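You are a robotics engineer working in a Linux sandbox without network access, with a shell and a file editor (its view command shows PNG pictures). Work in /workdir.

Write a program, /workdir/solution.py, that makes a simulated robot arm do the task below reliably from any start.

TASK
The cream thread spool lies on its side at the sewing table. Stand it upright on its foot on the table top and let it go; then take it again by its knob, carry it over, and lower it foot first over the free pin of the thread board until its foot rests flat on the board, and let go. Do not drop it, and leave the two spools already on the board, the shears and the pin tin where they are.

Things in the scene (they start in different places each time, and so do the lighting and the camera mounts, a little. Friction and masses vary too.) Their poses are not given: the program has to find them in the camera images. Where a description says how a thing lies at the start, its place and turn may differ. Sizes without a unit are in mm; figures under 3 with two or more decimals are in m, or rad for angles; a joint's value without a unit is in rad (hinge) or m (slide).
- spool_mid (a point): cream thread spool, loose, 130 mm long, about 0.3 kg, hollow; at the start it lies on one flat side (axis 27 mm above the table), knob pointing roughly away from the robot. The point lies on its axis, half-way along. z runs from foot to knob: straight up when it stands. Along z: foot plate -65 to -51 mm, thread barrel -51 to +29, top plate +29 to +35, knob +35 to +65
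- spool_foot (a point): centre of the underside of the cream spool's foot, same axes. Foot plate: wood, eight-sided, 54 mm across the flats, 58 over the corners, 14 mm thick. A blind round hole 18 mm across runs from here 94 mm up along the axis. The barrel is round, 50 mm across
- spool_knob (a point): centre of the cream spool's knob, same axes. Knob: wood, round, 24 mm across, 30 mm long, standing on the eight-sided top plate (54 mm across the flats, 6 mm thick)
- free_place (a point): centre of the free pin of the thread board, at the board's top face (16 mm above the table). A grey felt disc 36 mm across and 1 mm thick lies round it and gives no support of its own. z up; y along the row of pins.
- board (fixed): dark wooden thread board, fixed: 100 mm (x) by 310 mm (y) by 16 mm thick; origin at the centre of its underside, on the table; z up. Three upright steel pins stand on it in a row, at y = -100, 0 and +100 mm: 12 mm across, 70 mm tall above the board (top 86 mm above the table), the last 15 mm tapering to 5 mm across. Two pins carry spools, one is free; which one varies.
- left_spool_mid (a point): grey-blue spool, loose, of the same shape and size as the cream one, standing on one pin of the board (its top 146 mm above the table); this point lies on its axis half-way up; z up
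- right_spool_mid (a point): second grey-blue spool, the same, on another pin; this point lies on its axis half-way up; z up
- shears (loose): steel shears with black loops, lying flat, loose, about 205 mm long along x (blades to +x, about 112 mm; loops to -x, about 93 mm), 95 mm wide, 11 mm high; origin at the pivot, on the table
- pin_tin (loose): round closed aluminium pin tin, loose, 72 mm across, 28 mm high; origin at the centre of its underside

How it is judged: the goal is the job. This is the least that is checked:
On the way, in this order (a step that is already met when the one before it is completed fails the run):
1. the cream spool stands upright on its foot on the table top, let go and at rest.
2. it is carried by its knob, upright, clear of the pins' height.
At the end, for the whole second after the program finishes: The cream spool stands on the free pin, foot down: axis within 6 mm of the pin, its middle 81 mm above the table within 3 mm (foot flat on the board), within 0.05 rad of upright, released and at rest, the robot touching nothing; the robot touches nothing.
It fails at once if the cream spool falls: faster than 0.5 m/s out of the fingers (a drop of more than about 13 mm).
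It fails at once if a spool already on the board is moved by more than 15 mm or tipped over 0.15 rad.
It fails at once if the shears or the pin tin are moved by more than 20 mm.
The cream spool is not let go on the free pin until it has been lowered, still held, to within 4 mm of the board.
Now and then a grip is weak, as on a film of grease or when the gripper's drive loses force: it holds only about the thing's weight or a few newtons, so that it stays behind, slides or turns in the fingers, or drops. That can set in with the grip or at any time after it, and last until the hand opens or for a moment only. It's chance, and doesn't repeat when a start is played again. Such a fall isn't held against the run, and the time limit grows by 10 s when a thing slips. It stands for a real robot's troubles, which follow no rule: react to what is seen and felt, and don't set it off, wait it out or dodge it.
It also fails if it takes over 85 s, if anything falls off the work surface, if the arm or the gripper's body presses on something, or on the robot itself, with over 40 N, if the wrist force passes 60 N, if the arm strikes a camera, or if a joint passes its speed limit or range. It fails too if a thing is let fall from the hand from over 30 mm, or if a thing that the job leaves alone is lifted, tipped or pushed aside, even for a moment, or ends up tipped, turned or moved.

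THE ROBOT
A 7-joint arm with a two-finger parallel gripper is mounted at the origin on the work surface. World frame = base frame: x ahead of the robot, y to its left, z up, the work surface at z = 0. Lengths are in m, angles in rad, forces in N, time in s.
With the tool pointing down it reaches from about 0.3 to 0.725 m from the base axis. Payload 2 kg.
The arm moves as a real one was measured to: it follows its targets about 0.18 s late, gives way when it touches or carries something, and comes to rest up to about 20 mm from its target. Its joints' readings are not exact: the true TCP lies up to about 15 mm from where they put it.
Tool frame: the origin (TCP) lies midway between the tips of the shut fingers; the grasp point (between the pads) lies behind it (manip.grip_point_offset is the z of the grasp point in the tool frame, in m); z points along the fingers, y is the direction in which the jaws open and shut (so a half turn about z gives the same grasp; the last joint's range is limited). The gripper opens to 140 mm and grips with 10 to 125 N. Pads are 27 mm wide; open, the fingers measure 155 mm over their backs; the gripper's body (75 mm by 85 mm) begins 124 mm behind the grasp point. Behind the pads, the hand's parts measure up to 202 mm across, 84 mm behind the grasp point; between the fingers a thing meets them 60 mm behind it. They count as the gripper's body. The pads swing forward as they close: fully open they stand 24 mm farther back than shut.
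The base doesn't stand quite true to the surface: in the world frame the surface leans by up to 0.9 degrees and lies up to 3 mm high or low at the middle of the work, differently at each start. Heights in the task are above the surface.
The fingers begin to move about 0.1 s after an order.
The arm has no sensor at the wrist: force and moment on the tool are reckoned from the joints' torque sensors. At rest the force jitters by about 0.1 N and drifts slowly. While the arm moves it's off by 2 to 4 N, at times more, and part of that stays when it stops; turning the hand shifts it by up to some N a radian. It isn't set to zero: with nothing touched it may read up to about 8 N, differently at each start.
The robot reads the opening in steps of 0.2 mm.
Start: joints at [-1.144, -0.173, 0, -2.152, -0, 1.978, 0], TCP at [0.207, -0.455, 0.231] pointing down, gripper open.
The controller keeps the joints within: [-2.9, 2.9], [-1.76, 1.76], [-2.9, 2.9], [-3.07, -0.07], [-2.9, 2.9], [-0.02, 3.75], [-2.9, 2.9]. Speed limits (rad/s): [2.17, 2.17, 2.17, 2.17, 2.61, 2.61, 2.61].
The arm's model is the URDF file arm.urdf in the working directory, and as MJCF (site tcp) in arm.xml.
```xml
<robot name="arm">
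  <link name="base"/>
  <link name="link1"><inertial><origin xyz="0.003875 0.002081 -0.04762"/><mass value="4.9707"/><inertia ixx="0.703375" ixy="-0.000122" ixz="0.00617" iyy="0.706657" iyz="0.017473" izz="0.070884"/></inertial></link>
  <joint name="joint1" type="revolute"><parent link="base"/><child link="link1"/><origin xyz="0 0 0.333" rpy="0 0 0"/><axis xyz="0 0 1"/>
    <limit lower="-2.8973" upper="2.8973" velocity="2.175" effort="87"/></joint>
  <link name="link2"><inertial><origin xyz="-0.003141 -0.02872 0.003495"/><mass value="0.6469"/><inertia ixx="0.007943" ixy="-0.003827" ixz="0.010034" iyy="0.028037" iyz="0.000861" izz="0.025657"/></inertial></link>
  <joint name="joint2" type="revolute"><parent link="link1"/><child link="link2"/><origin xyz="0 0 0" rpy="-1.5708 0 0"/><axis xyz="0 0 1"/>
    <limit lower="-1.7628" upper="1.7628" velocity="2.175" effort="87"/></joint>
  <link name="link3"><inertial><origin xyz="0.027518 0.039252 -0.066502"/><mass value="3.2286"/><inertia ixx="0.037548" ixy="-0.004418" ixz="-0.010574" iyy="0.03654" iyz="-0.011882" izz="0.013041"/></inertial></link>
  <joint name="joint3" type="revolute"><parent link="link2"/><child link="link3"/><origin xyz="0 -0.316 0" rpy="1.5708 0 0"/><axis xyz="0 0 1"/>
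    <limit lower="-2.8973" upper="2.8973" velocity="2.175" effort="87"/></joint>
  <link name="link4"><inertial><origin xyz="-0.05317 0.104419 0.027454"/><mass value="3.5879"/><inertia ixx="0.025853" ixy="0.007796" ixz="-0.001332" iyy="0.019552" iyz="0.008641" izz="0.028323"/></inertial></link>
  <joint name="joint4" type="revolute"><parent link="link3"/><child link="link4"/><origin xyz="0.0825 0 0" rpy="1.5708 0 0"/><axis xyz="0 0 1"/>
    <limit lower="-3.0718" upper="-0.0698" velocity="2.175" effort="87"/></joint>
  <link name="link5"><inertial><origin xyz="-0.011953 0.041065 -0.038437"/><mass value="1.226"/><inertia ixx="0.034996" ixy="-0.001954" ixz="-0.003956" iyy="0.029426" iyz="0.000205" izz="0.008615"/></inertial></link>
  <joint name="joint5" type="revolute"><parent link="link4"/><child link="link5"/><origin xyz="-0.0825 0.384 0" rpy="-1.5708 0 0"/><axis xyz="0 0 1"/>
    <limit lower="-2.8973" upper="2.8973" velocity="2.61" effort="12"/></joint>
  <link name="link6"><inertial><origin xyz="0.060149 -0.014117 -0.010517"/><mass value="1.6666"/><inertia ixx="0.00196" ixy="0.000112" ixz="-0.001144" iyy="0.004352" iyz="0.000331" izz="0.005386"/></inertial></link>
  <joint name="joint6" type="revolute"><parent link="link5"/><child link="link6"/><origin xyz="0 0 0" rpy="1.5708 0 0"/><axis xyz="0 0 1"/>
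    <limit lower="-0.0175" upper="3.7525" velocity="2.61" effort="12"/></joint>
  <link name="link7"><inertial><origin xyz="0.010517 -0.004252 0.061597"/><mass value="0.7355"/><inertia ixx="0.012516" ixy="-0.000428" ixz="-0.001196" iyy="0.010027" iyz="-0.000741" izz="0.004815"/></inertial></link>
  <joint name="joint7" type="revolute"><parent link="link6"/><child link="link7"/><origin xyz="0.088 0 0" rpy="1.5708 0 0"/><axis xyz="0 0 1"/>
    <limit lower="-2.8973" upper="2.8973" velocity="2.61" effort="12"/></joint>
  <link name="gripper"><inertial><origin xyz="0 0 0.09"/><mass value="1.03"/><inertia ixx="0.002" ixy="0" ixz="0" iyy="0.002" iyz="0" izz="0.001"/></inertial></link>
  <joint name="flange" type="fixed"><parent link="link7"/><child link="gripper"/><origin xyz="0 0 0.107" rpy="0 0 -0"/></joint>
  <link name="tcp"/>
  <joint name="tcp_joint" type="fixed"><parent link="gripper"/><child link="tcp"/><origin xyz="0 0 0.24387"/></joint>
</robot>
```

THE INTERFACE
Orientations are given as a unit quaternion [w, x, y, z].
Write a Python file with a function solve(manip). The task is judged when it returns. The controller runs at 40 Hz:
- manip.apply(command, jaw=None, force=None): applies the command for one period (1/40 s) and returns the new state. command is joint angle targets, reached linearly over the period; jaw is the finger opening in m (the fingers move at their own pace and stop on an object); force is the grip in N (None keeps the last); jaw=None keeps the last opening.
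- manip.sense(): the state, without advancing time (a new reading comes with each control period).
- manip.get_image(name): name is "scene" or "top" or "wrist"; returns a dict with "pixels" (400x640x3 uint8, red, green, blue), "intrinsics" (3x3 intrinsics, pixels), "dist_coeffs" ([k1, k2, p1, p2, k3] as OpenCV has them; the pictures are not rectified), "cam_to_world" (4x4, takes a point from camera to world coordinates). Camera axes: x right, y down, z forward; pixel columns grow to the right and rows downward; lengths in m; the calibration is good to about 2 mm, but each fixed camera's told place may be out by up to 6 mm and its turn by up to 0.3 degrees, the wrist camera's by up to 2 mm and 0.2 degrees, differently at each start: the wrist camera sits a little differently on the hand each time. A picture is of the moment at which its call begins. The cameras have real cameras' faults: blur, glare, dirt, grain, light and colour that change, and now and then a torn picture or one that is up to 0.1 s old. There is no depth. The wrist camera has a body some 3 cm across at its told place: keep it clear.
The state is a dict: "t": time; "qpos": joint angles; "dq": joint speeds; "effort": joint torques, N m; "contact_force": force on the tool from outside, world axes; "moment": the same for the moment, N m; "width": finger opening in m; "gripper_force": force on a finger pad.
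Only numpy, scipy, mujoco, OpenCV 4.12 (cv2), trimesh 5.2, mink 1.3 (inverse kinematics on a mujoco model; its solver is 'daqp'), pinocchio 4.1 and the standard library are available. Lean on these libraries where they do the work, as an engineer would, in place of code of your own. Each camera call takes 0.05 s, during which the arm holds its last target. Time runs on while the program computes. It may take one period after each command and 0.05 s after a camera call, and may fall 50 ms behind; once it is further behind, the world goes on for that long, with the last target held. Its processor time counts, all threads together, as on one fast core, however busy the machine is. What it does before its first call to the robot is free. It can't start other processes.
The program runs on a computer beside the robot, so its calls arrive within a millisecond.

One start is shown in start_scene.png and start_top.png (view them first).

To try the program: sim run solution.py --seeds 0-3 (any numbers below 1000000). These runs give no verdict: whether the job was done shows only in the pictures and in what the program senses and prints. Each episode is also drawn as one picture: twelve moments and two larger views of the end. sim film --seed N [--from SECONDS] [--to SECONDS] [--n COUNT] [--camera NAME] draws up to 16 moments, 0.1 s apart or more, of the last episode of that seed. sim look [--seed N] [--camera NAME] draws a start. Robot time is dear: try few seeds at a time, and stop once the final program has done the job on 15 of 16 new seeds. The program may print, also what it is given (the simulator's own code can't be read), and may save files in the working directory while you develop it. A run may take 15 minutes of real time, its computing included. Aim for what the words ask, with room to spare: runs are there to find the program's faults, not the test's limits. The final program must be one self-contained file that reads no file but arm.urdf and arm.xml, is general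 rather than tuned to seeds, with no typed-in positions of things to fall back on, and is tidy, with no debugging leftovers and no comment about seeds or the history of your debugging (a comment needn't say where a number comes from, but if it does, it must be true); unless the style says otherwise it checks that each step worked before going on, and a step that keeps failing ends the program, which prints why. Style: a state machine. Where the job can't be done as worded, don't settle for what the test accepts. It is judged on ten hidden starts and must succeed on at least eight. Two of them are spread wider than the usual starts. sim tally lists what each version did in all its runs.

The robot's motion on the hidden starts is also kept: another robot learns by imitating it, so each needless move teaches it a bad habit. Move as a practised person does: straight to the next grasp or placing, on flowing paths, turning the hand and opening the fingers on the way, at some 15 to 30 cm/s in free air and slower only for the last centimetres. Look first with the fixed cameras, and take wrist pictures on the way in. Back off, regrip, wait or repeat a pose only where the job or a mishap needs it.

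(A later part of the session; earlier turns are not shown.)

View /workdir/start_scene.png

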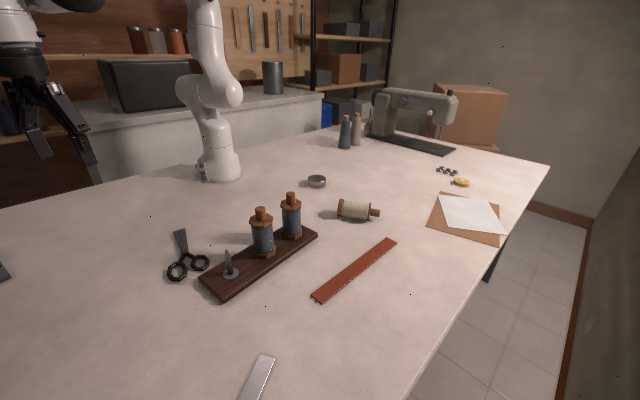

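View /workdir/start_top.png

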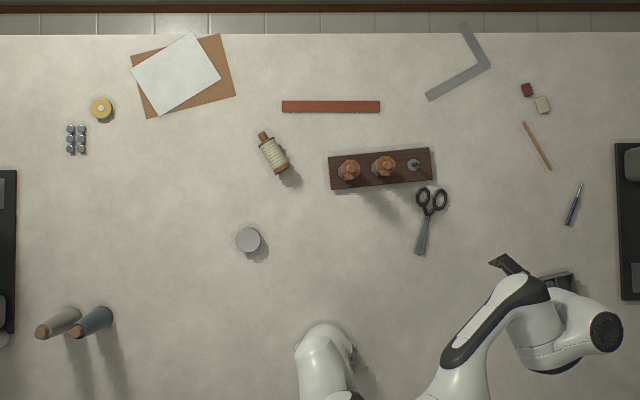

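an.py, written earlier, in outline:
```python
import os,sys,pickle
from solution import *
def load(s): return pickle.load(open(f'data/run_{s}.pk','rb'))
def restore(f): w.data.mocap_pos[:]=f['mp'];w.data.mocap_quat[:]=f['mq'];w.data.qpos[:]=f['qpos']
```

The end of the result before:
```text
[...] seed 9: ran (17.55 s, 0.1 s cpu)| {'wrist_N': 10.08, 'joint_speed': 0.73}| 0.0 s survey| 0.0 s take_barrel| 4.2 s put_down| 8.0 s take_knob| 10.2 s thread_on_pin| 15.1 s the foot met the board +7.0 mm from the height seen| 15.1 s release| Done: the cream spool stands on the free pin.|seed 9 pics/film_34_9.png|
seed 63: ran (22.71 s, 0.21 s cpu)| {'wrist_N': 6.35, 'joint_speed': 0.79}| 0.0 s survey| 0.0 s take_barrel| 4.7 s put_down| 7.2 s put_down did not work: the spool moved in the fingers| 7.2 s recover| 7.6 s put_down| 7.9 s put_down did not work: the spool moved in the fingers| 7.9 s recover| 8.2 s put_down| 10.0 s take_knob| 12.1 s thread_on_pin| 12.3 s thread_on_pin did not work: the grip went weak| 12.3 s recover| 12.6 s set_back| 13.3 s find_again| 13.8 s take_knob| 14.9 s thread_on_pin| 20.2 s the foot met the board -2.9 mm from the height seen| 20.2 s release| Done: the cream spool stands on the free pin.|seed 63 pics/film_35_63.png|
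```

```bash
cd /workdir; python an.py 36 m 4.6 7 3; python an.py 36 f 4.6 8.2; echo;  python an.py 63 m 6.5 10 5;python an.py 63 f 6.5 10.4; python an.py 63 m 12 13.3 3; for s in 8 9; do echo; python an.py $s f 8 20 | cut -c1-110; done; sim film --seed 36 --from 4.8 --to 8.1 --n 12
```

```text
4.62 [ 474.4 -146.7  105.1] v98 [-0.9  2.4 -3.3] 0.4° [-3.8  3.  -3.9] 47.0 65
4.69 [ 482.  -147.2  105.5] v95 [-1.2  3.  -2.5] 0.4° [-2.3  3.  -4.4] 47.0 65
4.77 [ 489.2 -149.3  106.6] v98 [-1.3  4.  -1. ] 0.3° [-3.1  2.5 -3.4] 47.0 65
4.89 [ 500.7 -159.2  108.9] v136 [-0.   2.6  1.5] 0.5° [-1.6  2.7 -1.3] 47.0 65
4.97 [ 506.1 -166.9  109.2] v100 [-0.4  0.   2.1] 0.6° [-1.6  3.1 -0.5] 47.0 66
5.04 [ 513.4 -170.6  109.4] v111 [-0.8 -0.4  2.4] 0.5° [-2.2  3.4  0.1] 47.0 66
5.22 [ 530.  -187.1  102.1] v180 [1.6 1.1 2.8] 0.7° [-3.   2.8 -0.6] 47.0 66
5.29 [ 533.3 -196.9   93.3] v139 [2.5 0.8 2.4] 0.8° [-4.  -0.1  0.4] 47.0 66
5.37 [ 539.8 -198.2   87.5] v111 [ 2.9 -0.5  1.7] 0.8° [-0.7  1.6 -0.8] 47.0 66
5.54 [ 549.1 -198.    76.1] v65 [ 1.5 -1.7  0.7] 0.6° [-2.6  2.2 -1.6] 47.0 66
5.62 [ 550.  -199.6   73.1] v27 [ 0.5 -2.6  0.6] 0.6° [-2.7  1.1 -4.4] 47.0 66
5.69 [ 551.  -200.3   75.5] v70 [ 0.9 -3.6  0.8] 0.7° [-3.3  3.5 -2.2] 47.0 66
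5.77 [ 552.6 -201.3   79.8] v52 [ 1.8 -5.6 -0.3] 1.0° [-3.   2.6 -2.5] 47.0 66
5.94 [ 552.9 -201.9   81.6] v15 [ 3.6 -4.8 -5. ] 0.8° [-2.4  3.2 -3.6] 47.0 66
6.02 [ 551.9 -201.4   81.9] v30 [ 4.5 -3.5 -5.4] 0.7° [-1.3  3.7 -5.2] 47.0 66
6.09 [ 549.7 -201.1   86.2] v105 [ 4.2 -2.3 -4.8] 0.5° [-2.   3.1 -6.3] 47.0 66
6.22 [ 545.9 -200.9  107.2] v206 [ 1.7 -1.4 -1.9] 0.3° [-0.6  4.6 -1.1] 47.0 66
6.29 [ 543.9 -202.3  118.1] v83 [-2.5 -1.  -2.4] 1.0° [1.6 8.  4.5] 47.0 66
6.37 [ 541.  -206.8  115.5] v154 [-5.   2.3 -0.8] 1.1° [-0.5  2.8  2.2] 47.0 66
6.49 [ 538.5 -211.4   90.8] v191 [-3.5  3.5  3.6] 0.5° [-4.   2.1 -1.4] 47.0 66
6.57 [ 539.1 -210.6   79.5] v116 [  0.6   0.8 -11.3] 0.3° [-1.7  2.2 -2. ] 47.0 66
6.64 [ 538.6 -209.2   74.9] v8 [  0.1   2.2 -15.9] 0.5° [-1.7  2.5 -1.5] 56.9 0
6.72 [ 538.6 -209.3   78.2] v83 [  0.    2.1 -12.6] 0.6° [-1.7  2.5 -0.2] 75.6 0
6.79 [ 538.4 -210.1   85.4] v103 [-0.1  1.3 -5.4] 0.6° [-2.1  3.1 -0.4] 94.2 0
6.92 [ 538.  -212.1   96.6] v70 [-0.5 -0.7  5.8] 0.2° [-0.5  1.6 -0.2] 105.0 0
6.99 [ 537.8 -212.4  100.9] v49 [-0.6 -1.  10.2] 0.2° [-0.6  1.1 -1.1] 105.0 0
4.79 wrist None q0.49 [ 490.5 -150.   130.6] [24.3 30.9 41.7] | hand [  5.2  -1.3 -23. ] [ 47.5  -0.1 -32. ]
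4.79 wrist None q0.36 [ 489.2 -151.3  121.2] [34.1 44.1 13. ] | hand [  1.3  -1.5 -14.3] [57.3 -0.1 -0.4]
4.79 wrist None q0.49 [ 487.  -154.7  134.8] [18.8 23.6 48.7] | hand [  0.4  -1.3 -28.4] [ 40.2  -0.  -40.8]
5.09 wrist None q0.58 [ 515.5 -175.3  121.8] [14.1 19.  52.2] | hand [  4.6  -1.6 -12.6] [ 47.   -0.1 -32.7]
5.09 wrist None q0.47 [ 511.  -182.5  129.4] [ 9.8 13.  54.9] | hand [  1.2  -0.8 -23.5] [ 42.2   0.1 -38.8]
5.09 wrist None q0.64 [ 516.8 -173.6  120.6] [15.4 20.8 51.1] | hand [  5.8  -1.6 -10.5] [ 48.4  -0.1 -30.6]
5.09 wrist None q0.32 [ 512.3 -180.8  128.6] [14.1 18.8 52.2] | hand [  2.6  -0.8 -21.8] [ 47.   -0.  -32.8]
5.14 wrist None q0.41 [ 520.5 -176.7  118.5] [15.3 20.6 51.3] | hand [ 6.5 -3.6 -9.6] [ 50.1  -0.  -27.8]
5.14 wrist None q0.34 [ 517.6 -180.7  118. ] [ 7.9 10.8 55.7] | hand [  2.1  -3.4 -12. ] [ 42.5   0.  -38.4]
5.14 wrist None q0.23 [ 516.  -176.4  100.5] [32.5 42.8 20. ] | hand [-5.7 -7.4  3.8] [55.6  0.1 13.8]
5.42 wrist None q0.63 [ 539.7 -200.    95.6] [ 5.4  7.9 56.5] | hand [  5.7  -1.5 -11.1] [ 48.2  -0.  -30.9]
5.42 wrist None q0.22 [ 534.3 -208.4  100.6] [ 4.1  6.1 56.8] | hand [  2.6  -0.8 -21.8] [ 47.    0.  -32.8]
5.47 wrist None q0.73 [ 539.1 -204.3   96. ] [ 3.1  4.9 57. ] | hand [  5.   -1.6 -17.7] [ 47.   -0.1 -32.8]
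5.47 wrist None q0.30 [ 534.4 -208.5  100.6] [ 4.1  6.1 56.8] | hand [  4.5  -2.8 -25.3] [ 47.9  -0.  -31.5]
5.77 wrist None q0.70 [ 548.1 -204.4   91.1] [ 2.8  5.5 57. ] | hand [  5.7  -1.6 -11.1] [ 48.5  -0.  -30.5]
5.77 wrist None q0.29 [ 542.6 -213.1   95.3] [ 1.1  3.3 57.2] | hand [  2.6  -0.8 -21.8] [ 47.   -0.  -32.8]
5.82 wrist None q0.67 [ 549.8 -203.    91.8] [ 4.2  7.6 56.6] | hand [ 6.5 -1.9 -8.5] [ 49.8   0.1 -28.3]
6.09 wrist None q0.65 [ 545.9 -203.1   97. ] [ 4.3  6.6 56.8] | hand [ 6.2 -1.8 -9.7] [ 49.3  -0.  -29.2]
6.42 wrist None q0.68 [ 535.9 -211.8  116.5] [ 1.8  1.8 57.2] | hand [ 6.  -1.8 -8.5] [ 49.   -0.1 -29.6]
6.84 wrist None q0.13 [ 530.5 -210.7   96.8] [ 0.  -0.2 57.3] | hand [ 3.  -6.3 -7.2] [ 48.4  -0.5 -30.7]
6.84 wrist None q0.20 [ 510.8 -238.6   94.4] [ 0.5 -0.5 57.3] | hand [-17.2  -5.3 -34.8] [ 48.4   0.  -30.6]
7.17 wrist None q0.09 [ 527.1 -216.    99.1] [ 0.2 -0.1 57.3] | hand [-11.1  -4.1  -4. ] [ 45.9   0.1 -34.3]
7.17 wrist None q0.07 [ 513.4 -233.   102.7] [ 0.2 -0.3 57.3] | hand [-21.3  -4.9 -23.6] [ 45.8   0.2 -34.4]
7.47 wrist None q0.18 [ 525.3 -221.3   99.4] [-0.  -0.1 57.3] | hand [-23.5  -0.6   6.2] [ 30.7   0.1 -48.4]
7.47 wrist None q0.45 [ 516.7 -229.5   99.1] [-0.9  0.1 57.3] | hand [-33.7  -2.5   0.1] [ 30.4  -0.7 -48.6]
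7.79 wrist None q0.51 [ 521.8 -226.5   98.5] [-0.2 -0.5 57.3] | hand [-18.3  -1.6  20.5] [ 13.8  -0.  -55.6]
7.79 wrist None q0.41 [ 522.5 -226.8   95.3] [-0.6 -0.4 57.3] | hand [-18.9  -0.7  23.6] [ 13.6  -0.4 -55.7]
8.12 wrist None q0.70 [ 524.1 -224.7   99. ] [ 0.2 -0.5 57.3] | hand [-17.7  -4.1  34.8] [  7.8   0.6 -56.8]
8.12 wrist None q0.50 [ 523.8 -225.4   88. ] [ 0.  -0.4 57.3] | hand [-20.   -3.9  45.5] [  7.8   0.3 -56.8]

6.51 [550.  267.2 103.9] v44 [-1.5 -3.3 -3.2] 0.5° [-2.9  0.  -5.6] 47.2 61
6.68 [551.7 270.7 102.4] v65 [-2.  -1.3 -1. ] 0.3° [-3.9  0.2 -4.5] 47.2 61
6.81 [551.2 274.7  99. ] v45 [-2.9  0.2 -0.8] 0.4° [-4.1  1.  -1.4] 47.2 61
6.98 [550.1 279.2  85.5] v120 [-2.1 -0.  -1.2] 0.3° [-5.9  1.8 -4.4] 47.2 61
7.11 [550.  281.3  72.6] v85 [-0.9  0.2 -1.3] 0.6° [-4.5  1.8 -5.2] 47.2 61
7.33 [553.1 279.7  59.4] v39 [-0.6  0.3 -1.3] 0.5° [-3.5 -0.2 -4. ] 47.2 61
7.46 [553.2 280.   57.8] v20 [-0.8  0.3 -1.8] 0.5° [-2.8  0.1 -4. ] 47.2 61
7.73 [553.2 281.8  59. ] v6 [-0.3  1.  -5.5] 0.3° [-2.3 -0.5 -4.1] 47.2 61
7.86 [553.5 282.7  61. ] v61 [ 1.2  2.2 -4. ] 0.4° [-2.3 -0.5 -7.2] 47.2 61
8.08 [554.6 283.5  88.9] v99 [ 2.1  1.9 -0.5] 0.3° [-2.6  0.7 -1.3] 47.2 61
8.21 [553.1 281.9  89.4] v57 [0.9 0.5 1.8] 0.2° [-1.8  0.1 -3.8] 47.2 61
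8.43 [549.7 278.   84.5] v2 [-1.  -0.9  8.5] 0.3° [-2.5  0.2 -2.3] 47.2 61
8.61 [550.2 279.6  93. ] v140 [-0.7 -0.2  3.3] 0.5° [-4.5  0.6 -7.3] 47.2 61
8.73 [552.2 280.3 112.3] v81 [-2.9  0.  -4.5] 0.6° [-1.6 -1.1 -0.4] 47.2 61
8.86 [548.1 280.4 107.6] v182 [-3.3 -3.5 -5.9] 0.9° [-4.6  0.3 -1.9] 47.2 61
9.03 [547.3 280.9  74.6] v113 [ 0.6 -1.5 -0. ] 0.6° [-2.7 -0.2 -7.1] 47.2 61
9.16 [550.6 281.4  66.2] v45 [1.6 0.7 1.7] 0.3° [-2.8 -0.9 -4.2] 47.2 61
9.33 [551.1 282.7  61.5] v22 [0.2 0.4 1. ] 0.2° [-3.1 -0.4 -3.4] 47.2 61
9.46 [550.3 283.   58.4] v34 [-0.3 -0.4  0.2] 0.2° [-2.2 -0.4 -3.1] 47.2 61
9.58 [550.3 283.1  55.5] v22 [ 0.6 -0.3  1.5] 0.1° [-4.4 -1.7  0.8] 47.2 62
9.71 [551.1 283.7  55.7] v3 [0.5 0.3 0. ] 0.1° [-5.5 -1.9  0.1] 47.2 61
9.83 [551.2 283.7  55.7] v1 [0.6 0.3 0. ] 0.2° [-4.3 -1.1 -1.3] 75.9 0
9.96 [551.2 283.7  55.7] v1 [0.6 0.3 0.1] 0.2° [-4.2 -1.  -1.4] 104.3 0
6.58 wrist None q0.92 [545.7 271.1 126.7] [25.  -9.7 50.7] | hand [  4.6   0.6 -23.9] [ 47.4  -0.1 -32.2]
6.91 wrist None q0.67 [540.4 283.2 112.2] [10.4 -4.7 56.2] | hand [  4.6   0.5 -22.3] [ 47.3   0.  -32.3]
7.21 wrist None q0.78 [544.2 284.7  79.7] [ 6.3 -4.  56.8] | hand [  5.9   0.6 -15.6] [ 49.8  -0.  -28.3]
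7.21 wrist None q0.62 [540.3 287.4  82.3] [ 1.7 -1.2 57.3] | hand [  5.1   0.3 -20.9] [ 47.    0.  -32.8]
7.26 wrist None q0.84 [543.9 284.9  81.3] [ 6.4 -4.  56.8] | hand [  8.8   0.5 -19.1] [ 50.1  -0.1 -27.8]
7.26 wrist None q0.65 [540.5 287.3  82.3] [ 1.7 -1.2 57.3] | hand [  7.2   0.3 -23. ] [ 47.2  -0.  -32.5]
7.56 wrist None q0.79 [545.8 285.2  72.6] [ 5.1 -3.5 57. ] | hand [  5.9   0.6 -15.6] [ 49.7   0.  -28.5]
7.61 wrist None q0.77 [545.6 285.6  72.7] [ 5.2 -3.5 57. ] | hand [  5.9   0.6 -15.7] [ 49.7  -0.  -28.4]
7.61 wrist None q0.62 [541.9 288.   75.1] [ 0.8 -0.8 57.3] | hand [  5.2   0.4 -20.7] [ 47.    0.  -32.8]
7.66 wrist None q0.78 [545.2 285.8  72.9] [ 5.  -3.4 57. ] | hand [  5.9   0.6 -15.8] [ 49.6   0.  -28.6]
7.88 wrist None q0.78 [545.6 287.2  76.6] [ 5.2 -3.6 57. ] | hand [  5.9   0.5 -15.6] [ 49.8  -0.  -28.3]
7.88 wrist None q0.54 [541.7 289.9  79.1] [ 0.6 -0.7 57.3] | hand [  5.1   0.3 -20.9] [ 47.    0.  -32.8]
7.93 wrist None q0.74 [546.2 287.2  81.5] [ 5.1 -3.6 57. ] | hand [  5.9   0.7 -15.3] [ 49.8  -0.  -28.3]
7.93 wrist None q0.17 [541.8 289.8  79.1] [ 0.6 -0.7 57.3] | hand [  1.1   0.8 -18. ] [ 47.   -0.  -32.8]
8.23 wrist None q0.74 [544.1 285.6 102.3] [ 5.1 -3.3 57. ] | hand [  5.8   0.6 -15.7] [ 49.8  -0.  -28.3]
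8.23 wrist None q0.58 [540.3 288.2 104.8] [ 0.5 -0.5 57.3] | hand [  5.1   0.3 -20.9] [ 47.    0.  -32.8]
8.28 wrist None q0.77 [544.  284.2 100.2] [ 5.7 -3.6 56.9] | hand [  6.    0.2 -14.8] [ 50.2   0.1 -27.7]
8.53 wrist None q0.81 [541.8 282.9  99.8] [ 5.8 -3.2 56.9] | hand [  5.9   0.6 -15.2] [ 50.1  -0.  -27.8]
8.86 wrist None q0.83 [540.  285.  120.2] [ 2.4 -1.  57.2] | hand [  6.1   0.5 -14.5] [ 50.5  -0.  -27.1]
9.16 wrist None q0.80 [542.3 286.2  78.8] [ 0.9 -0.4 57.3] | hand [  6.2   0.4 -14.5] [ 50.3  -0.  -27.4]
9.96 wrist None q0.60 [539.7 290.3  69.7] [ 0.3  0.2 57.3] | hand [  5.6   0.4 -18.4] [ 50.   -0.5 -28. ]
9.96 wrist None q0.60 [539.7 290.2  69.6] [ 0.3  0.2 57.3] | hand [  5.7   0.5 -18.4] [ 50.   -0.5 -28. ]
10.26 wrist None q0.65 [541.8 288.8  68.1] [ 0.7 -0.5 57.3] | hand [  0.1   1.8 -13.9] [ 49.   -0.4 -29.6]
10.26 wrist None q0.65 [542.2 288.6  67.9] [ 0.8 -0.5 57.3] | hand [  0.1   1.8 -13.4] [ 49.1  -0.4 -29.6]
12.01 [539.7 290.4 109.9] v2 [ 0.6 -0.4  1.2] 0.1° [-2.1  1.  -3.3] 20.7 59
12.08 [539.8 290.4 109.8] v1 [ 0.6 -0.3  1.1] 0.1° [-2.4  0.4 -0.8] 20.7 60
12.21 [539.8 290.6 109.8] v2 [ 0.6 -0.1  1.2] 0.1° [-2.1  0.7 -1.4] 20.7 59
12.28 [540.4 291.  111.5] v49 [1.4 0.5 1.3] 0.2° [-2.  -0.1 -5.3] 22.5 21
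12.36 [541.  291.  117.8] v120 [2.1 0.7 1.4] 0.3° [-1.7 -0.1 -5.6] 22.5 18
12.43 [540.8 290.9 126.2] v76 [1.5 0.1 1.6] 0.1° [-0.7  0.3 -0.7] 22.5 13
12.51 [540.7 291.  129.5] v17 [ 1.  -0.   1.8] 0.0° [-0.8  0.3 -2.4] 22.5 11
12.63 [540.6 291.1 130. ] v1 [1.3 0.2 2.5] 0.1° [-1.   0.2 -2.4] 21.8 19
12.71 [540.6 291.  129.8] v5 [1.5 0.3 3.6] 0.1° [-0.8  0.3 -0.2] 21.8 19
12.78 [540.5 291.1 128.7] v25 [1.4 0.4 6. ] 0.1° [-0.3  0.7  0.6] 21.8 20
12.86 [540.4 291.1 127. ] v19 [1.5 0.6 8.1] 0.3° [-0.5  0.2  1.9] 21.8 22
12.93 [540.4 291.2 125.6] v21 [1.5 0.6 9.5] 0.3° [-1.   0.4  3.1] 21.8 23
13.01 [540.3 291.1 123.7] v29 [1.4 0.6 9.8] 0.4° [-1.1  0.3  4.2] 21.8 25
13.08 [540.3 291.2 121.3] v37 [-0.   0.1 -2.5] 0.0° [-1.   0.7  4.1] 22.1 21
13.16 [539.9 291.1 119.6] v13 [-0.4 -0.  -4.1] 0.1° [-1.1  0.4  1.2] 32.2 0
13.23 [539.8 291.  119.4] v3 [-0.6 -0.1 -4.3] 0.1° [-1.  -0.   1.9] 50.9 0

8.11 wrist None q0.87 [484.1 -50.2  62.9] [ 0.1  0.5 57.3] | hand [-4.9 -0.7 40.4] [  5.2   0.2 -57.1]
8.93 wrist None q0.75 [484.3 -50.3  63.6] [ 0.1  0.1 57.3] | hand [-0.3  0.  42.5] [ -0.1  -0.  -57.3]
9.23 wrist None q0.81 [485.8 -50.4  71.5] [ 0.4  0.9 57.3] | hand [-0.2  0.1 43.9] [  0.7  -0.1 -57.3]
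9.53 wrist None q0.80 [481.1 -36.1 142.6] [ 0.1  0.3 57.3] | hand [-0.2 -0.  42. ] [ -0.1  -0.1 -57.3]
9.86 wrist None q0.75 [458.5  28.9 196.7] [ 0.4  0.6 57.3] | hand [-0.6 -0.1 40.9] [  0.   -0.1 -57.3]
10.16 wrist None q0.81 [439.2 101.4 220.4] [ 0.2  0.5 57.3] | hand [-0.4 -0.  41.4] [  0.1  -0.1 -57.3]
10.48 wrist 1 q0.80 [368.4 328.8  -0.5] [ 0.2  0.1 57.3]
10.48 wrist None q0.21 [412.1 180.6 230.7] [-1.5 -1.1 57.3] | hand [-5.3  0.3 45.7] [ -1.9  -0.  -57.3]
10.78 wrist 1 q0.82 [367.2 328.7  -0.3] [ 0.3  0.3 57.3]
10.78 wrist None q0.79 [388.6 264.6 239. ] [-0.1 -0.1 57.3] | hand [-1.6 -0.3 45.3] [ -0.1   0.  -57.3]
11.11 wrist 1 q0.82 [368.  328.8  -0.4] [ 0.2  0.1 57.3]
11.11 wrist None q0.72 [363.2 332.5 218.6] [ 0.9  0.3 57.3] | hand [-2.8 -0.3 43.4] [  0.5   0.  -57.3]
11.41 wrist 1 q0.95 [367.5 329.5  -0.3] [ 0.2  0.2 57.3]
11.41 wrist None q0.75 [365.9 328.7 171.1] [ 0.5  0.4 57.3] | hand [-2.  -0.6 45.8] [  0.4   0.  -57.3]
13.73 wrist None q0.77 [370.8 331.   82.8] [-0.3 -1.2 57.3] | hand [ 2.4  0.5 44.5] [ -1.    0.7 -57.3]
13.73 wrist None q0.76 [370.7 330.9  83. ] [-0.4 -1.1 57.3] | hand [ 2.3  0.5 44.4] [ -1.    0.6 -57.3]
14.03 wrist None q0.80 [370.2 330.7  84.3] [-0.6 -1.  57.3] | hand [-1.9  0.7 53.8] [ -0.6   0.4 -57.3]

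8.28 wrist None q0.61 [655.5 177.   63.9] [ 0.1  0.1 57.3] | hand [ -2.5  -0.5 -14.8] [ 52.   -0.4 -24.1]
8.28 wrist None q0.61 [655.5 176.9  63.8] [ 0.   0.  57.3] | hand [ -2.5  -0.5 -14.7] [ 52.   -0.4 -24.1]
8.60 wrist None q0.75 [652.4 180.3  64.2] [ 0.1  0.1 57.3] | hand [-18.9  -2.4  -1.9] [ 38.2  -0.4 -42.7]
8.60 wrist None q0.75 [652.4 180.4  64.2] [ 0.1  0.1 57.3] | hand [-18.9  -2.4  -1.9] [ 38.2  -0.4 -42.7]
8.90 wrist None q0.71 [653.1 179.7  63.6] [ 0.3 -0.2 57.3] | hand [-8.2 -0.9 15.7] [ 23.   -0.2 -52.5]
8.90 wrist None q0.72 [652.9 180.   64.5] [ 0.4 -0.1 57.3] | hand [-8.3 -0.9 14.7] [ 23.   -0.3 -52.5]
9.22 wrist None q0.83 [652.9 179.9  61.4] [ 0.2 -0.1 57.3] | hand [-6.3  0.6 42.2] [  7.6  -0.4 -56.8]
10.15 wrist None q0.73 [652.5 181.   64.2] [ 0.2 -0.2 57.3] | hand [-1.4 -0.6 42.4] [  0.   -0.  -57.3]
10.47 wrist None q0.72 [655.6 182.5  75.8] [ 0.4 -0.7 57.3] | hand [-1.1 -1.3 45.5] [  0.6  -0.  -57.3]
10.78 wrist None q0.67 [643.9 161.1 144.1] [ 0.2 -0.3 57.3] | hand [-1.7 -0.8 46.8] [  0.1  -0.  -57.3]
11.10 wrist None q0.22 [608.8  95.3 187.6] [-1.4  1.1 57.3] | hand [-7.1 -1.  43.5] [ -2.3  -0.  -57.3]
11.40 wrist None q0.71 [584.5  27.4 206.8] [ 0.5 -0.4 57.3] | hand [-1.8 -0.9 46. ] [  0.1  -0.1 -57.3]
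11.72 wrist None q0.65 [552.2 -48.7 220.7] [ 0.2 -0.3 57.3] | hand [-2.  -0.9 45.6] [  0.   -0.1 -57.3]
12.03 wrist None q0.72 [ 522.7 -119.4  228.5] [ 0.1 -0.2 57.3] | hand [-2.1 -0.9 45.4] [  0.   -0.1 -57.3]
12.35 wrist 0 q0.90 [ 443.8 -311.6    1.3] [ 0.1  0.3 57.3]
12.35 wrist None q0.69 [ 490.6 -196.7  235.8] [-0.5 -0.1 57.3] | hand [-2.2 -0.9 44.9] [ -0.5  -0.1 -57.3]
12.65 wrist 0 q0.88 [ 443.3 -311.7    1.1] [ 0.   0.2 57.3]
12.65 wrist None q0.74 [ 460.1 -267.5  239.5] [-0.3  0.  57.3] | hand [-2.2 -1.  44.1] [ -0.   -0.  -57.3]
12.97 wrist 0 q0.89 [ 443.1 -311.9    1.2] [ 0.4  0.3 57.3]
12.97 wrist None q0.80 [ 438.8 -311.9  210.4] [ 0.4 -0.1 57.3] | hand [-2.2 -1.5 44.2] [  0.1  -0.  -57.3]
13.28 wrist 0 q0.84 [ 443.1 -312.2    1.8] [ 0.4  0.4 57.3]
13.28 wrist None q0.86 [ 441.8 -311.8  171.9] [-0.1  0.1 57.3] | hand [-2.4 -1.4 43.9] [ -0.1  -0.  -57.3]
15.40 wrist None q0.89 [ 444.5 -312.7   87.8] [ 0.1  0.3 57.3] | hand [-0.9  0.3 41.1] [  0.2  -0.3 -57.3]
15.72 wrist None q0.92 [ 444.7 -312.6   87.5] [-0.1  0.3 57.3] | hand [-3.6 -2.4 56.1] [  0.3  -0.  -57.3]
picture: /workdir/pics/part_0_36.png
```

View /workdir/pics/part_0_36.png

```bash
cd /workdir; python an.py 36 m 3.2 4.7 5; python an.py 36 f 2 4.7;python an.py 36 i 3.4 6.5 2; python an.py 63 f 4.6 6.5; python an.py 8 m 12.9 13.8 2;  python an.py 9 m 14.6 15.3 3
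```

View /workdir/m.png

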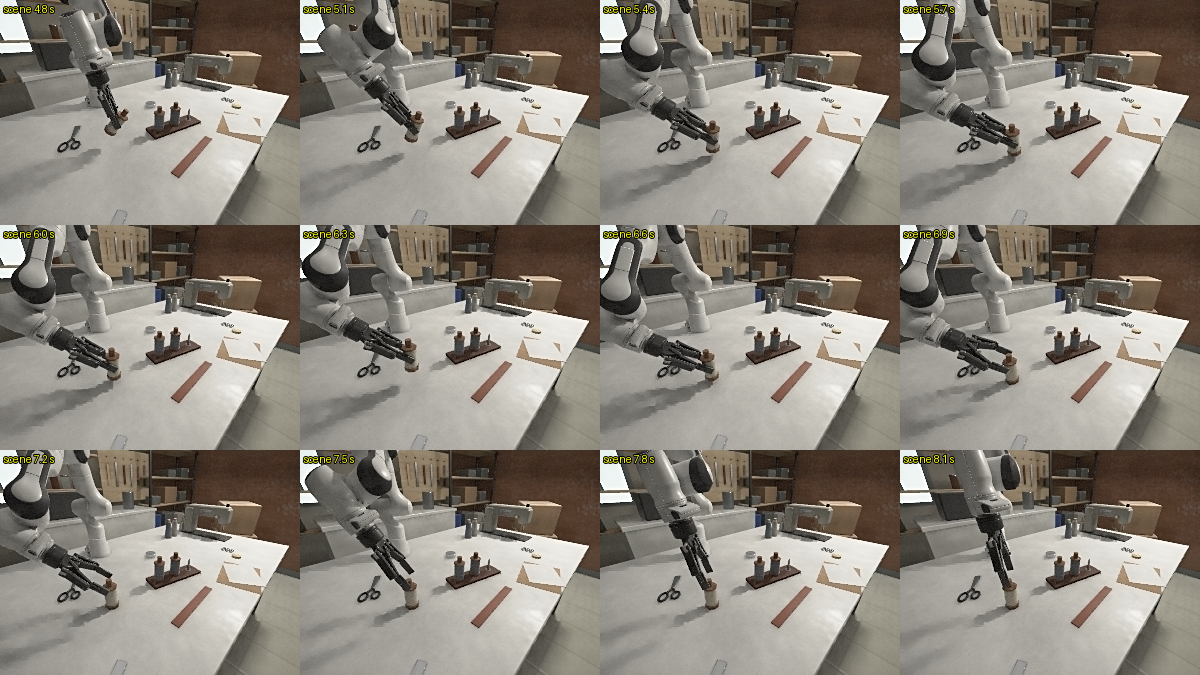

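```text
3.22 [425.5 -99.2  16.3] v42 [-0.7  2.9 -0.6] 0.6° [-0.9  0.7 -0.8] 78.0 0
3.34 [425.3 -98.7  13.7] v6 [-0.8  2.  -0.9] 0.4° [-1.2  0.6 -0.3] 68.1 0
3.47 [426.6 -99.5  14. ] v7 [ 0.5  0.8 -0.4] 0.3° [-0.9  2.3  0.3] 47.2 60
3.64 [ 426.5 -100.1   14. ] v3 [ 0.4  0.5 -0.4] 0.2° [-1.9  1.5 -0.8] 47.2 60
3.77 [ 428.6 -101.    18.6] v95 [ 3.1  0.1 -1.2] 0.5° [-2.   1.4 -6. ] 47.2 60
3.99 [ 430.9 -103.3   59.6] v230 [ 3.3 -1.6  0.8] 0.7° [-1.6  1.9 -4.2] 47.2 60
4.12 [ 435.5 -106.4   85.1] v195 [ 1.4 -2.7  3.7] 1.0° [-0.7  4.1 -4. ] 47.2 60
4.29 [ 445.9 -124.8  105.1] v123 [-0.2 -2.1  2.1] 0.6° [-3.4  3.1 -2.6] 47.0 65
4.42 [ 456.  -133.2  104.9] v108 [-1.8 -1.5 -0.8] 0.5° [-3.1  2.4 -2.2] 47.0 65
4.59 [ 472.5 -144.7  104.9] v121 [-0.6  3.  -3.3] 0.3° [-2.6  4.1 -4.4] 47.0 65
2.14 wrist None q0.75 [435.3 -87.7  27.6] [36.6 44.1 -0.6] | hand [122.9 -73.6  34.7] [ 44.6 -24.7 -26.3]
2.14 wrist None q0.59 [434.6 -87.4  27.7] [36.7 44.  -0.4] | hand [122.3 -74.2  34.9] [ 44.5 -24.6 -26.4]
2.47 wrist None q0.88 [436.9 -88.3  28.1] [35.  45.4  0.1] | hand [ 76.7 -17.   23. ] [ 46.6 -11.7 -31.2]
2.77 wrist None q0.73 [436.4 -90.   24.2] [36.2 44.4 -1.2] | hand [30.2  0.4 10.4] [ 47.4  -0.6 -32.1]
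2.77 wrist None q0.74 [436.4 -90.   24.2] [36.2 44.4 -1.4] | hand [30.2  0.4 10.4] [ 47.5  -0.6 -32.1]
3.52 wrist None q0.65 [435.4 -87.6  30.5] [35.9 44.6 -0.6] | hand [  2.6  -0.7 -22.1] [ 47.   -0.  -32.8]
3.84 wrist None q0.74 [436.8 -90.1  36.3] [36.1 44.5 -1.8] | hand [  6.6  -1.6 -14.7] [ 47.8  -0.1 -31.6]
3.84 wrist None q0.30 [438.  -89.9  44.3] [36.2 44.4 -0.3] | hand [  2.6  -0.8 -21.8] [ 47.   -0.  -32.8]
3.89 wrist None q0.78 [437.  -91.1  50.9] [36.1 44.4 -2. ] | hand [  3.   -1.2 -18.9] [ 47.9  -0.2 -31.5]
4.14 wrist None q0.79 [443.8 -97.7 104.7] [36.3 44.2  4.1] | hand [  3.   -1.1 -19.5] [ 47.5  -0.1 -32. ]
4.47 wrist None q0.72 [ 464.4 -130.1  119.8] [32.  39.2 26.9] | hand [  4.8  -1.2 -16.2] [ 46.3   0.1 -33.8]
4.68 wrist None q0.86 [568.4 245.2  28.6] [ 55.6 -13.9   0.2] | hand [  5.2   0.3 -20.9] [ 47.    0.  -32.8]
5.01 wrist None q0.93 [571.9 245.6  43.5] [ 55.6 -13.8   0.4] | hand [  5.    0.4 -21.7] [ 47.2   0.  -32.6]
5.33 wrist None q0.93 [571.  252.  100.1] [ 55.2 -14.4   5.1] | hand [  5.    0.4 -21.8] [ 47.2   0.  -32.4]
5.66 wrist None q0.92 [561.2 252.7 113.3] [ 53.3 -15.3  14.3] | hand [  5.1   0.3 -21.7] [ 47.4   0.  -32.2]
5.96 wrist None q0.92 [556.6 255.2 125.1] [ 48.8 -15.6  25.7] | hand [  5.1   0.4 -21.8] [ 47.7   0.  -31.8]
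6.28 wrist None q0.95 [549.1 264.2 130.6] [ 37.5 -13.3  41.2] | hand [  4.7   0.5 -22.9] [ 47.4  -0.  -32.2]
12.91 [368.  330.2 131.2] v41 [0.3 1.2 0.2] 0.2° [ 5.4  2.2 -0.1] 19.8 63
12.96 [368.6 330.3 130.4] v16 [0.8 1.2 1.1] 0.2° [5.4 1.7 1.6] 19.8 63
13.01 [369.2 330.5 130.4] v5 [1.3 1.3 2.6] 0.3° [5.1 1.4 2.5] 19.8 63
13.06 [369.3 330.6 130.3] v2 [1.3 1.4 3.8] 0.3° [4.8 1.1 3.6] 19.8 63
13.11 [369.3 330.7 130.3] v2 [1.3 1.4 5. ] 0.3° [4.5 0.7 5.6] 19.8 63
13.16 [369.4 330.7 130.3] v2 [1.4 1.4 6.2] 0.3° [4.3 0.8 6.8] 19.8 63
13.21 [369.5 330.7 130.2] v2 [1.5 1.4 7.6] 0.3° [3.6 0.5 8.1] 19.8 63
13.26 [369.6 330.8 130.2] v2 [1.6 1.5 9.1] 0.3° [3.9 0.  9.3] 19.8 63
13.31 [369.7 330.9 130.2] v3 [ 1.8  1.6 10.7] 0.3° [ 3.5 -0.2 11.3] 19.8 64
13.36 [369.8 330.9 130.2] v3 [ 1.9  1.7 12.3] 0.4° [ 3.1 -0.8 13.2] 19.8 64
13.41 [369.9 331.  130.1] v3 [ 2.   1.9 13.9] 0.4° [ 2.5 -1.3 15. ] 19.8 64
13.46 [370.  331.1 130.1] v3 [ 0.   0.1 -0. ] 0.0° [ 2.2 -1.4 16.7] 19.8 64
13.51 [370.2 331.2 130.1] v4 [0.2 0.2 0. ] 0.1° [ 2.1 -1.8 18.4] 19.8 64
13.56 [370.  331.2 130.1] v28 [ 0.1  0.1 -0. ] 0.1° [6.1 1.9 1.4] 24.0 1
13.61 [369.4 330.6 129. ] v27 [-0.5 -0.4 -1.1] 0.1° [6.  1.9 2.1] 35.9 0
13.66 [368.8 330.2 128.1] v19 [-1.1 -0.8 -2.1] 0.2° [5.6 2.8 2.4] 48.5 0
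13.71 [368.6 330.  127.5] v10 [-1.4 -1.  -2.7] 0.3° [6.3 2.8 2.2] 60.9 0
14.60 [ 444.9 -312.9  140.4] v78 [ 0.6 -0.9  0.3] 0.1° [-1.3  0.4 -3.5] 19.9 62
14.68 [ 445.1 -313.1  135.6] v54 [ 0.7 -1.   0.4] 0.1° [-1.4 -0.5 -3.1] 19.9 62
14.75 [ 445.1 -313.1  132.2] v38 [ 0.5 -0.9  0.3] 0.1° [-1.7 -0.4 -1.8] 19.9 62
14.82 [ 446.3 -313.3  131.9] v5 [ 1.5 -0.9  2.4] 0.3° [-3.1  0.8  0.5] 19.9 63
14.90 [ 446.4 -313.3  131.8] v2 [ 1.6 -0.8  4.2] 0.3° [-2.6  0.9  1.9] 19.9 63
14.97 [ 446.6 -313.2  131.7] v4 [ 1.7 -0.7  5.8] 0.3° [-3.   1.2  4. ] 19.9 63
15.05 [ 446.7 -313.1  131.7] v2 [ 1.9 -0.7  7.8] 0.3° [-3.7  1.4  6.4] 19.9 63
15.12 [ 446.7 -313.1  131.6] v0 [ 0.  0. -0.] 0.0° [-4.5  1.8  8.6] 19.9 63
15.20 [ 446.8 -313.2  131.6] v2 [ 0. -0.  0.] 0.0° [-4.3  1.9  5.9] 19.9 63
15.28 [ 446.2 -312.8  130.7] v23 [-0.5  0.3 -0.9] 0.1° [-1.9  0.4 -0.7] 36.1 0
```

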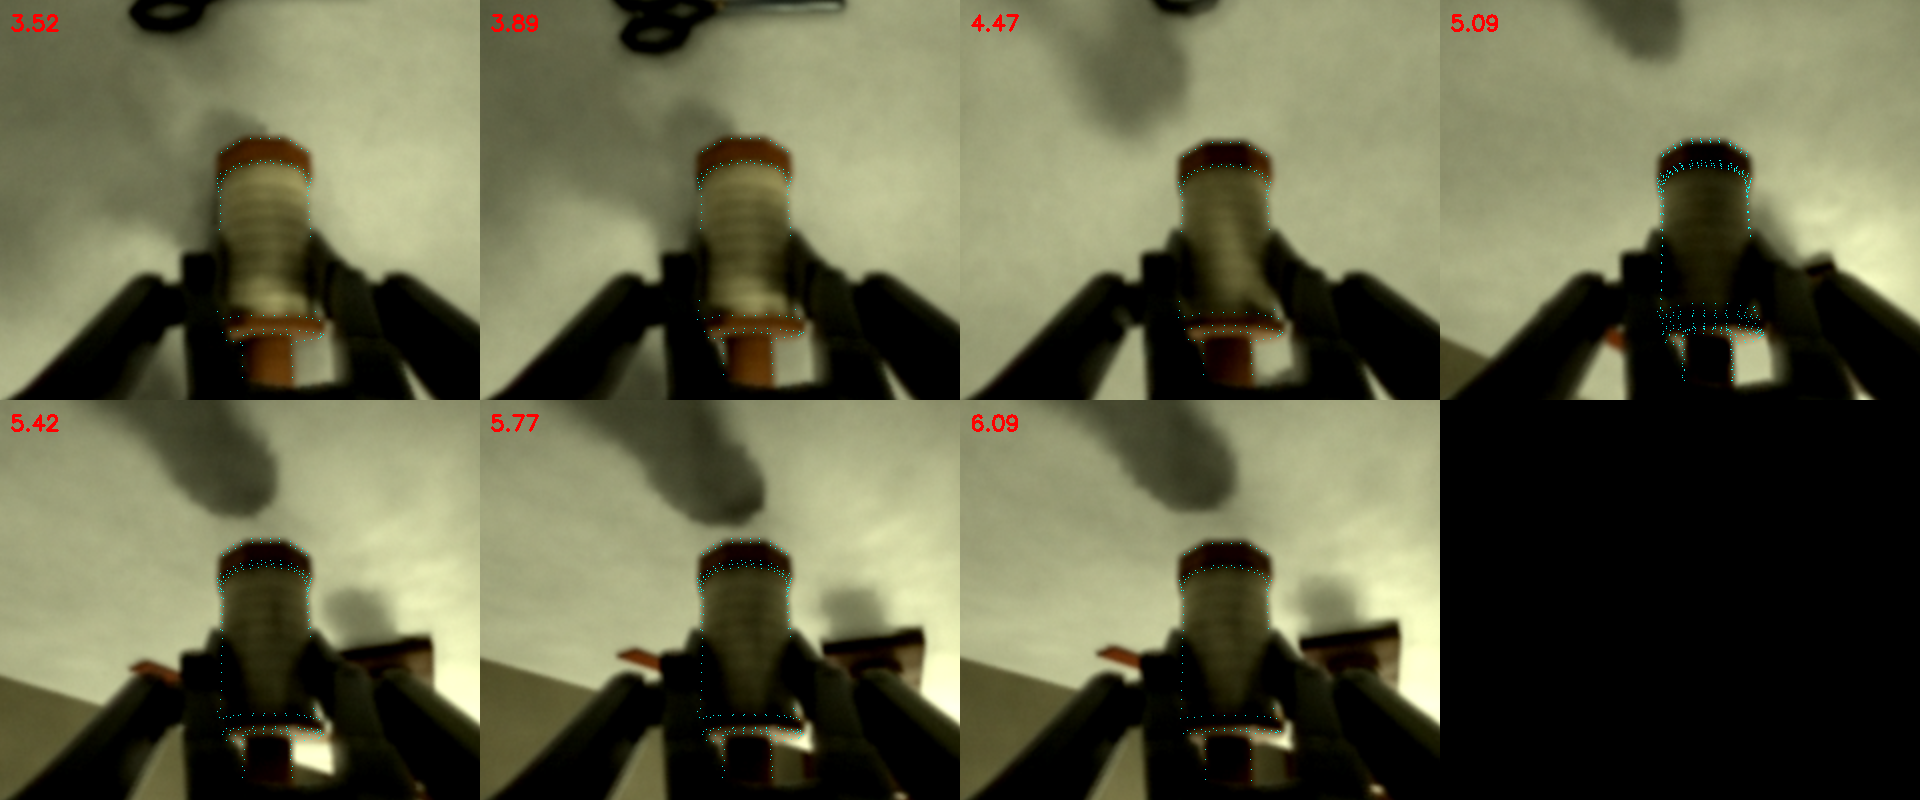

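```bash
cd /workdir; cat > gr.py <<'E'
from an import *
for s in sys.argv[1:]:
    L=load(s); o=[]; last=None; n=0
    for c,st,*_ in L['steps']:
        n=n+1 if st['gripper_force']>1 else 0
        v=(round(st['width']*1e3,1),st['gripper_force'])
        if n>2 and (last is None or abs(v[0]-last[0])>.15 or abs(v[1]-last[1])>3): o.append('%s%.2f:%.1f/%.0f'%('| ' if last is None else '',st['t'],*v)); last=v
        if n==0: last=None
    print(s,*o)
E
python gr.py 0 1 2 3 4 5 8 9 22 36 39 63;  python an.py 63 i 5.9 7.6
```

View /workdir/m.png

```text
0 | 3.80:47.2/60 | 9.40:20.7/59
1 | 4.65:47.2/61 4.90:47.0/60 | 11.15:20.7/60
2 | 3.61:47.0/61 | 9.36:20.5/59
3 | 3.38:47.0/60 | 8.61:20.7/59
4 | 2.94:47.4/61 | 8.67:20.9/59
5 | 2.99:47.0/61 | 9.12:20.9/59
8 | 3.28:47.2/60 | 8.88:20.7/60 10.68:21.4/45 10.71:22.0/32 10.73:22.1/28 10.78:19.8/63 13.56:24.0/1
9 | 4.22:47.0/60 | 10.10:20.5/60 10.45:21.2/45 10.47:22.3/26 10.55:19.9/62 15.22:24.0/1
22 | 4.18:47.0/61 | 10.01:20.7/59
36 | 3.49:47.2/60 4.24:48.1/31 4.27:47.0/65 | 13.84:21.0/60
39 | 3.92:47.4/60 | 9.78:20.7/59
63 | 4.66:47.2/61 | 12.03:20.7/60 12.23:22.0/32 12.26:22.5/23 12.31:22.7/20 12.36:22.5/18 12.41:22.5/15 12.48:22.5/11 12.53:22.1/14 12.56:22.0/17 12.63:21.8/19 12.86:21.8/22 13.03:21.8/25 13.08:22.1/21 13.11:22.3/20 | 14.85:21.0/60
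```

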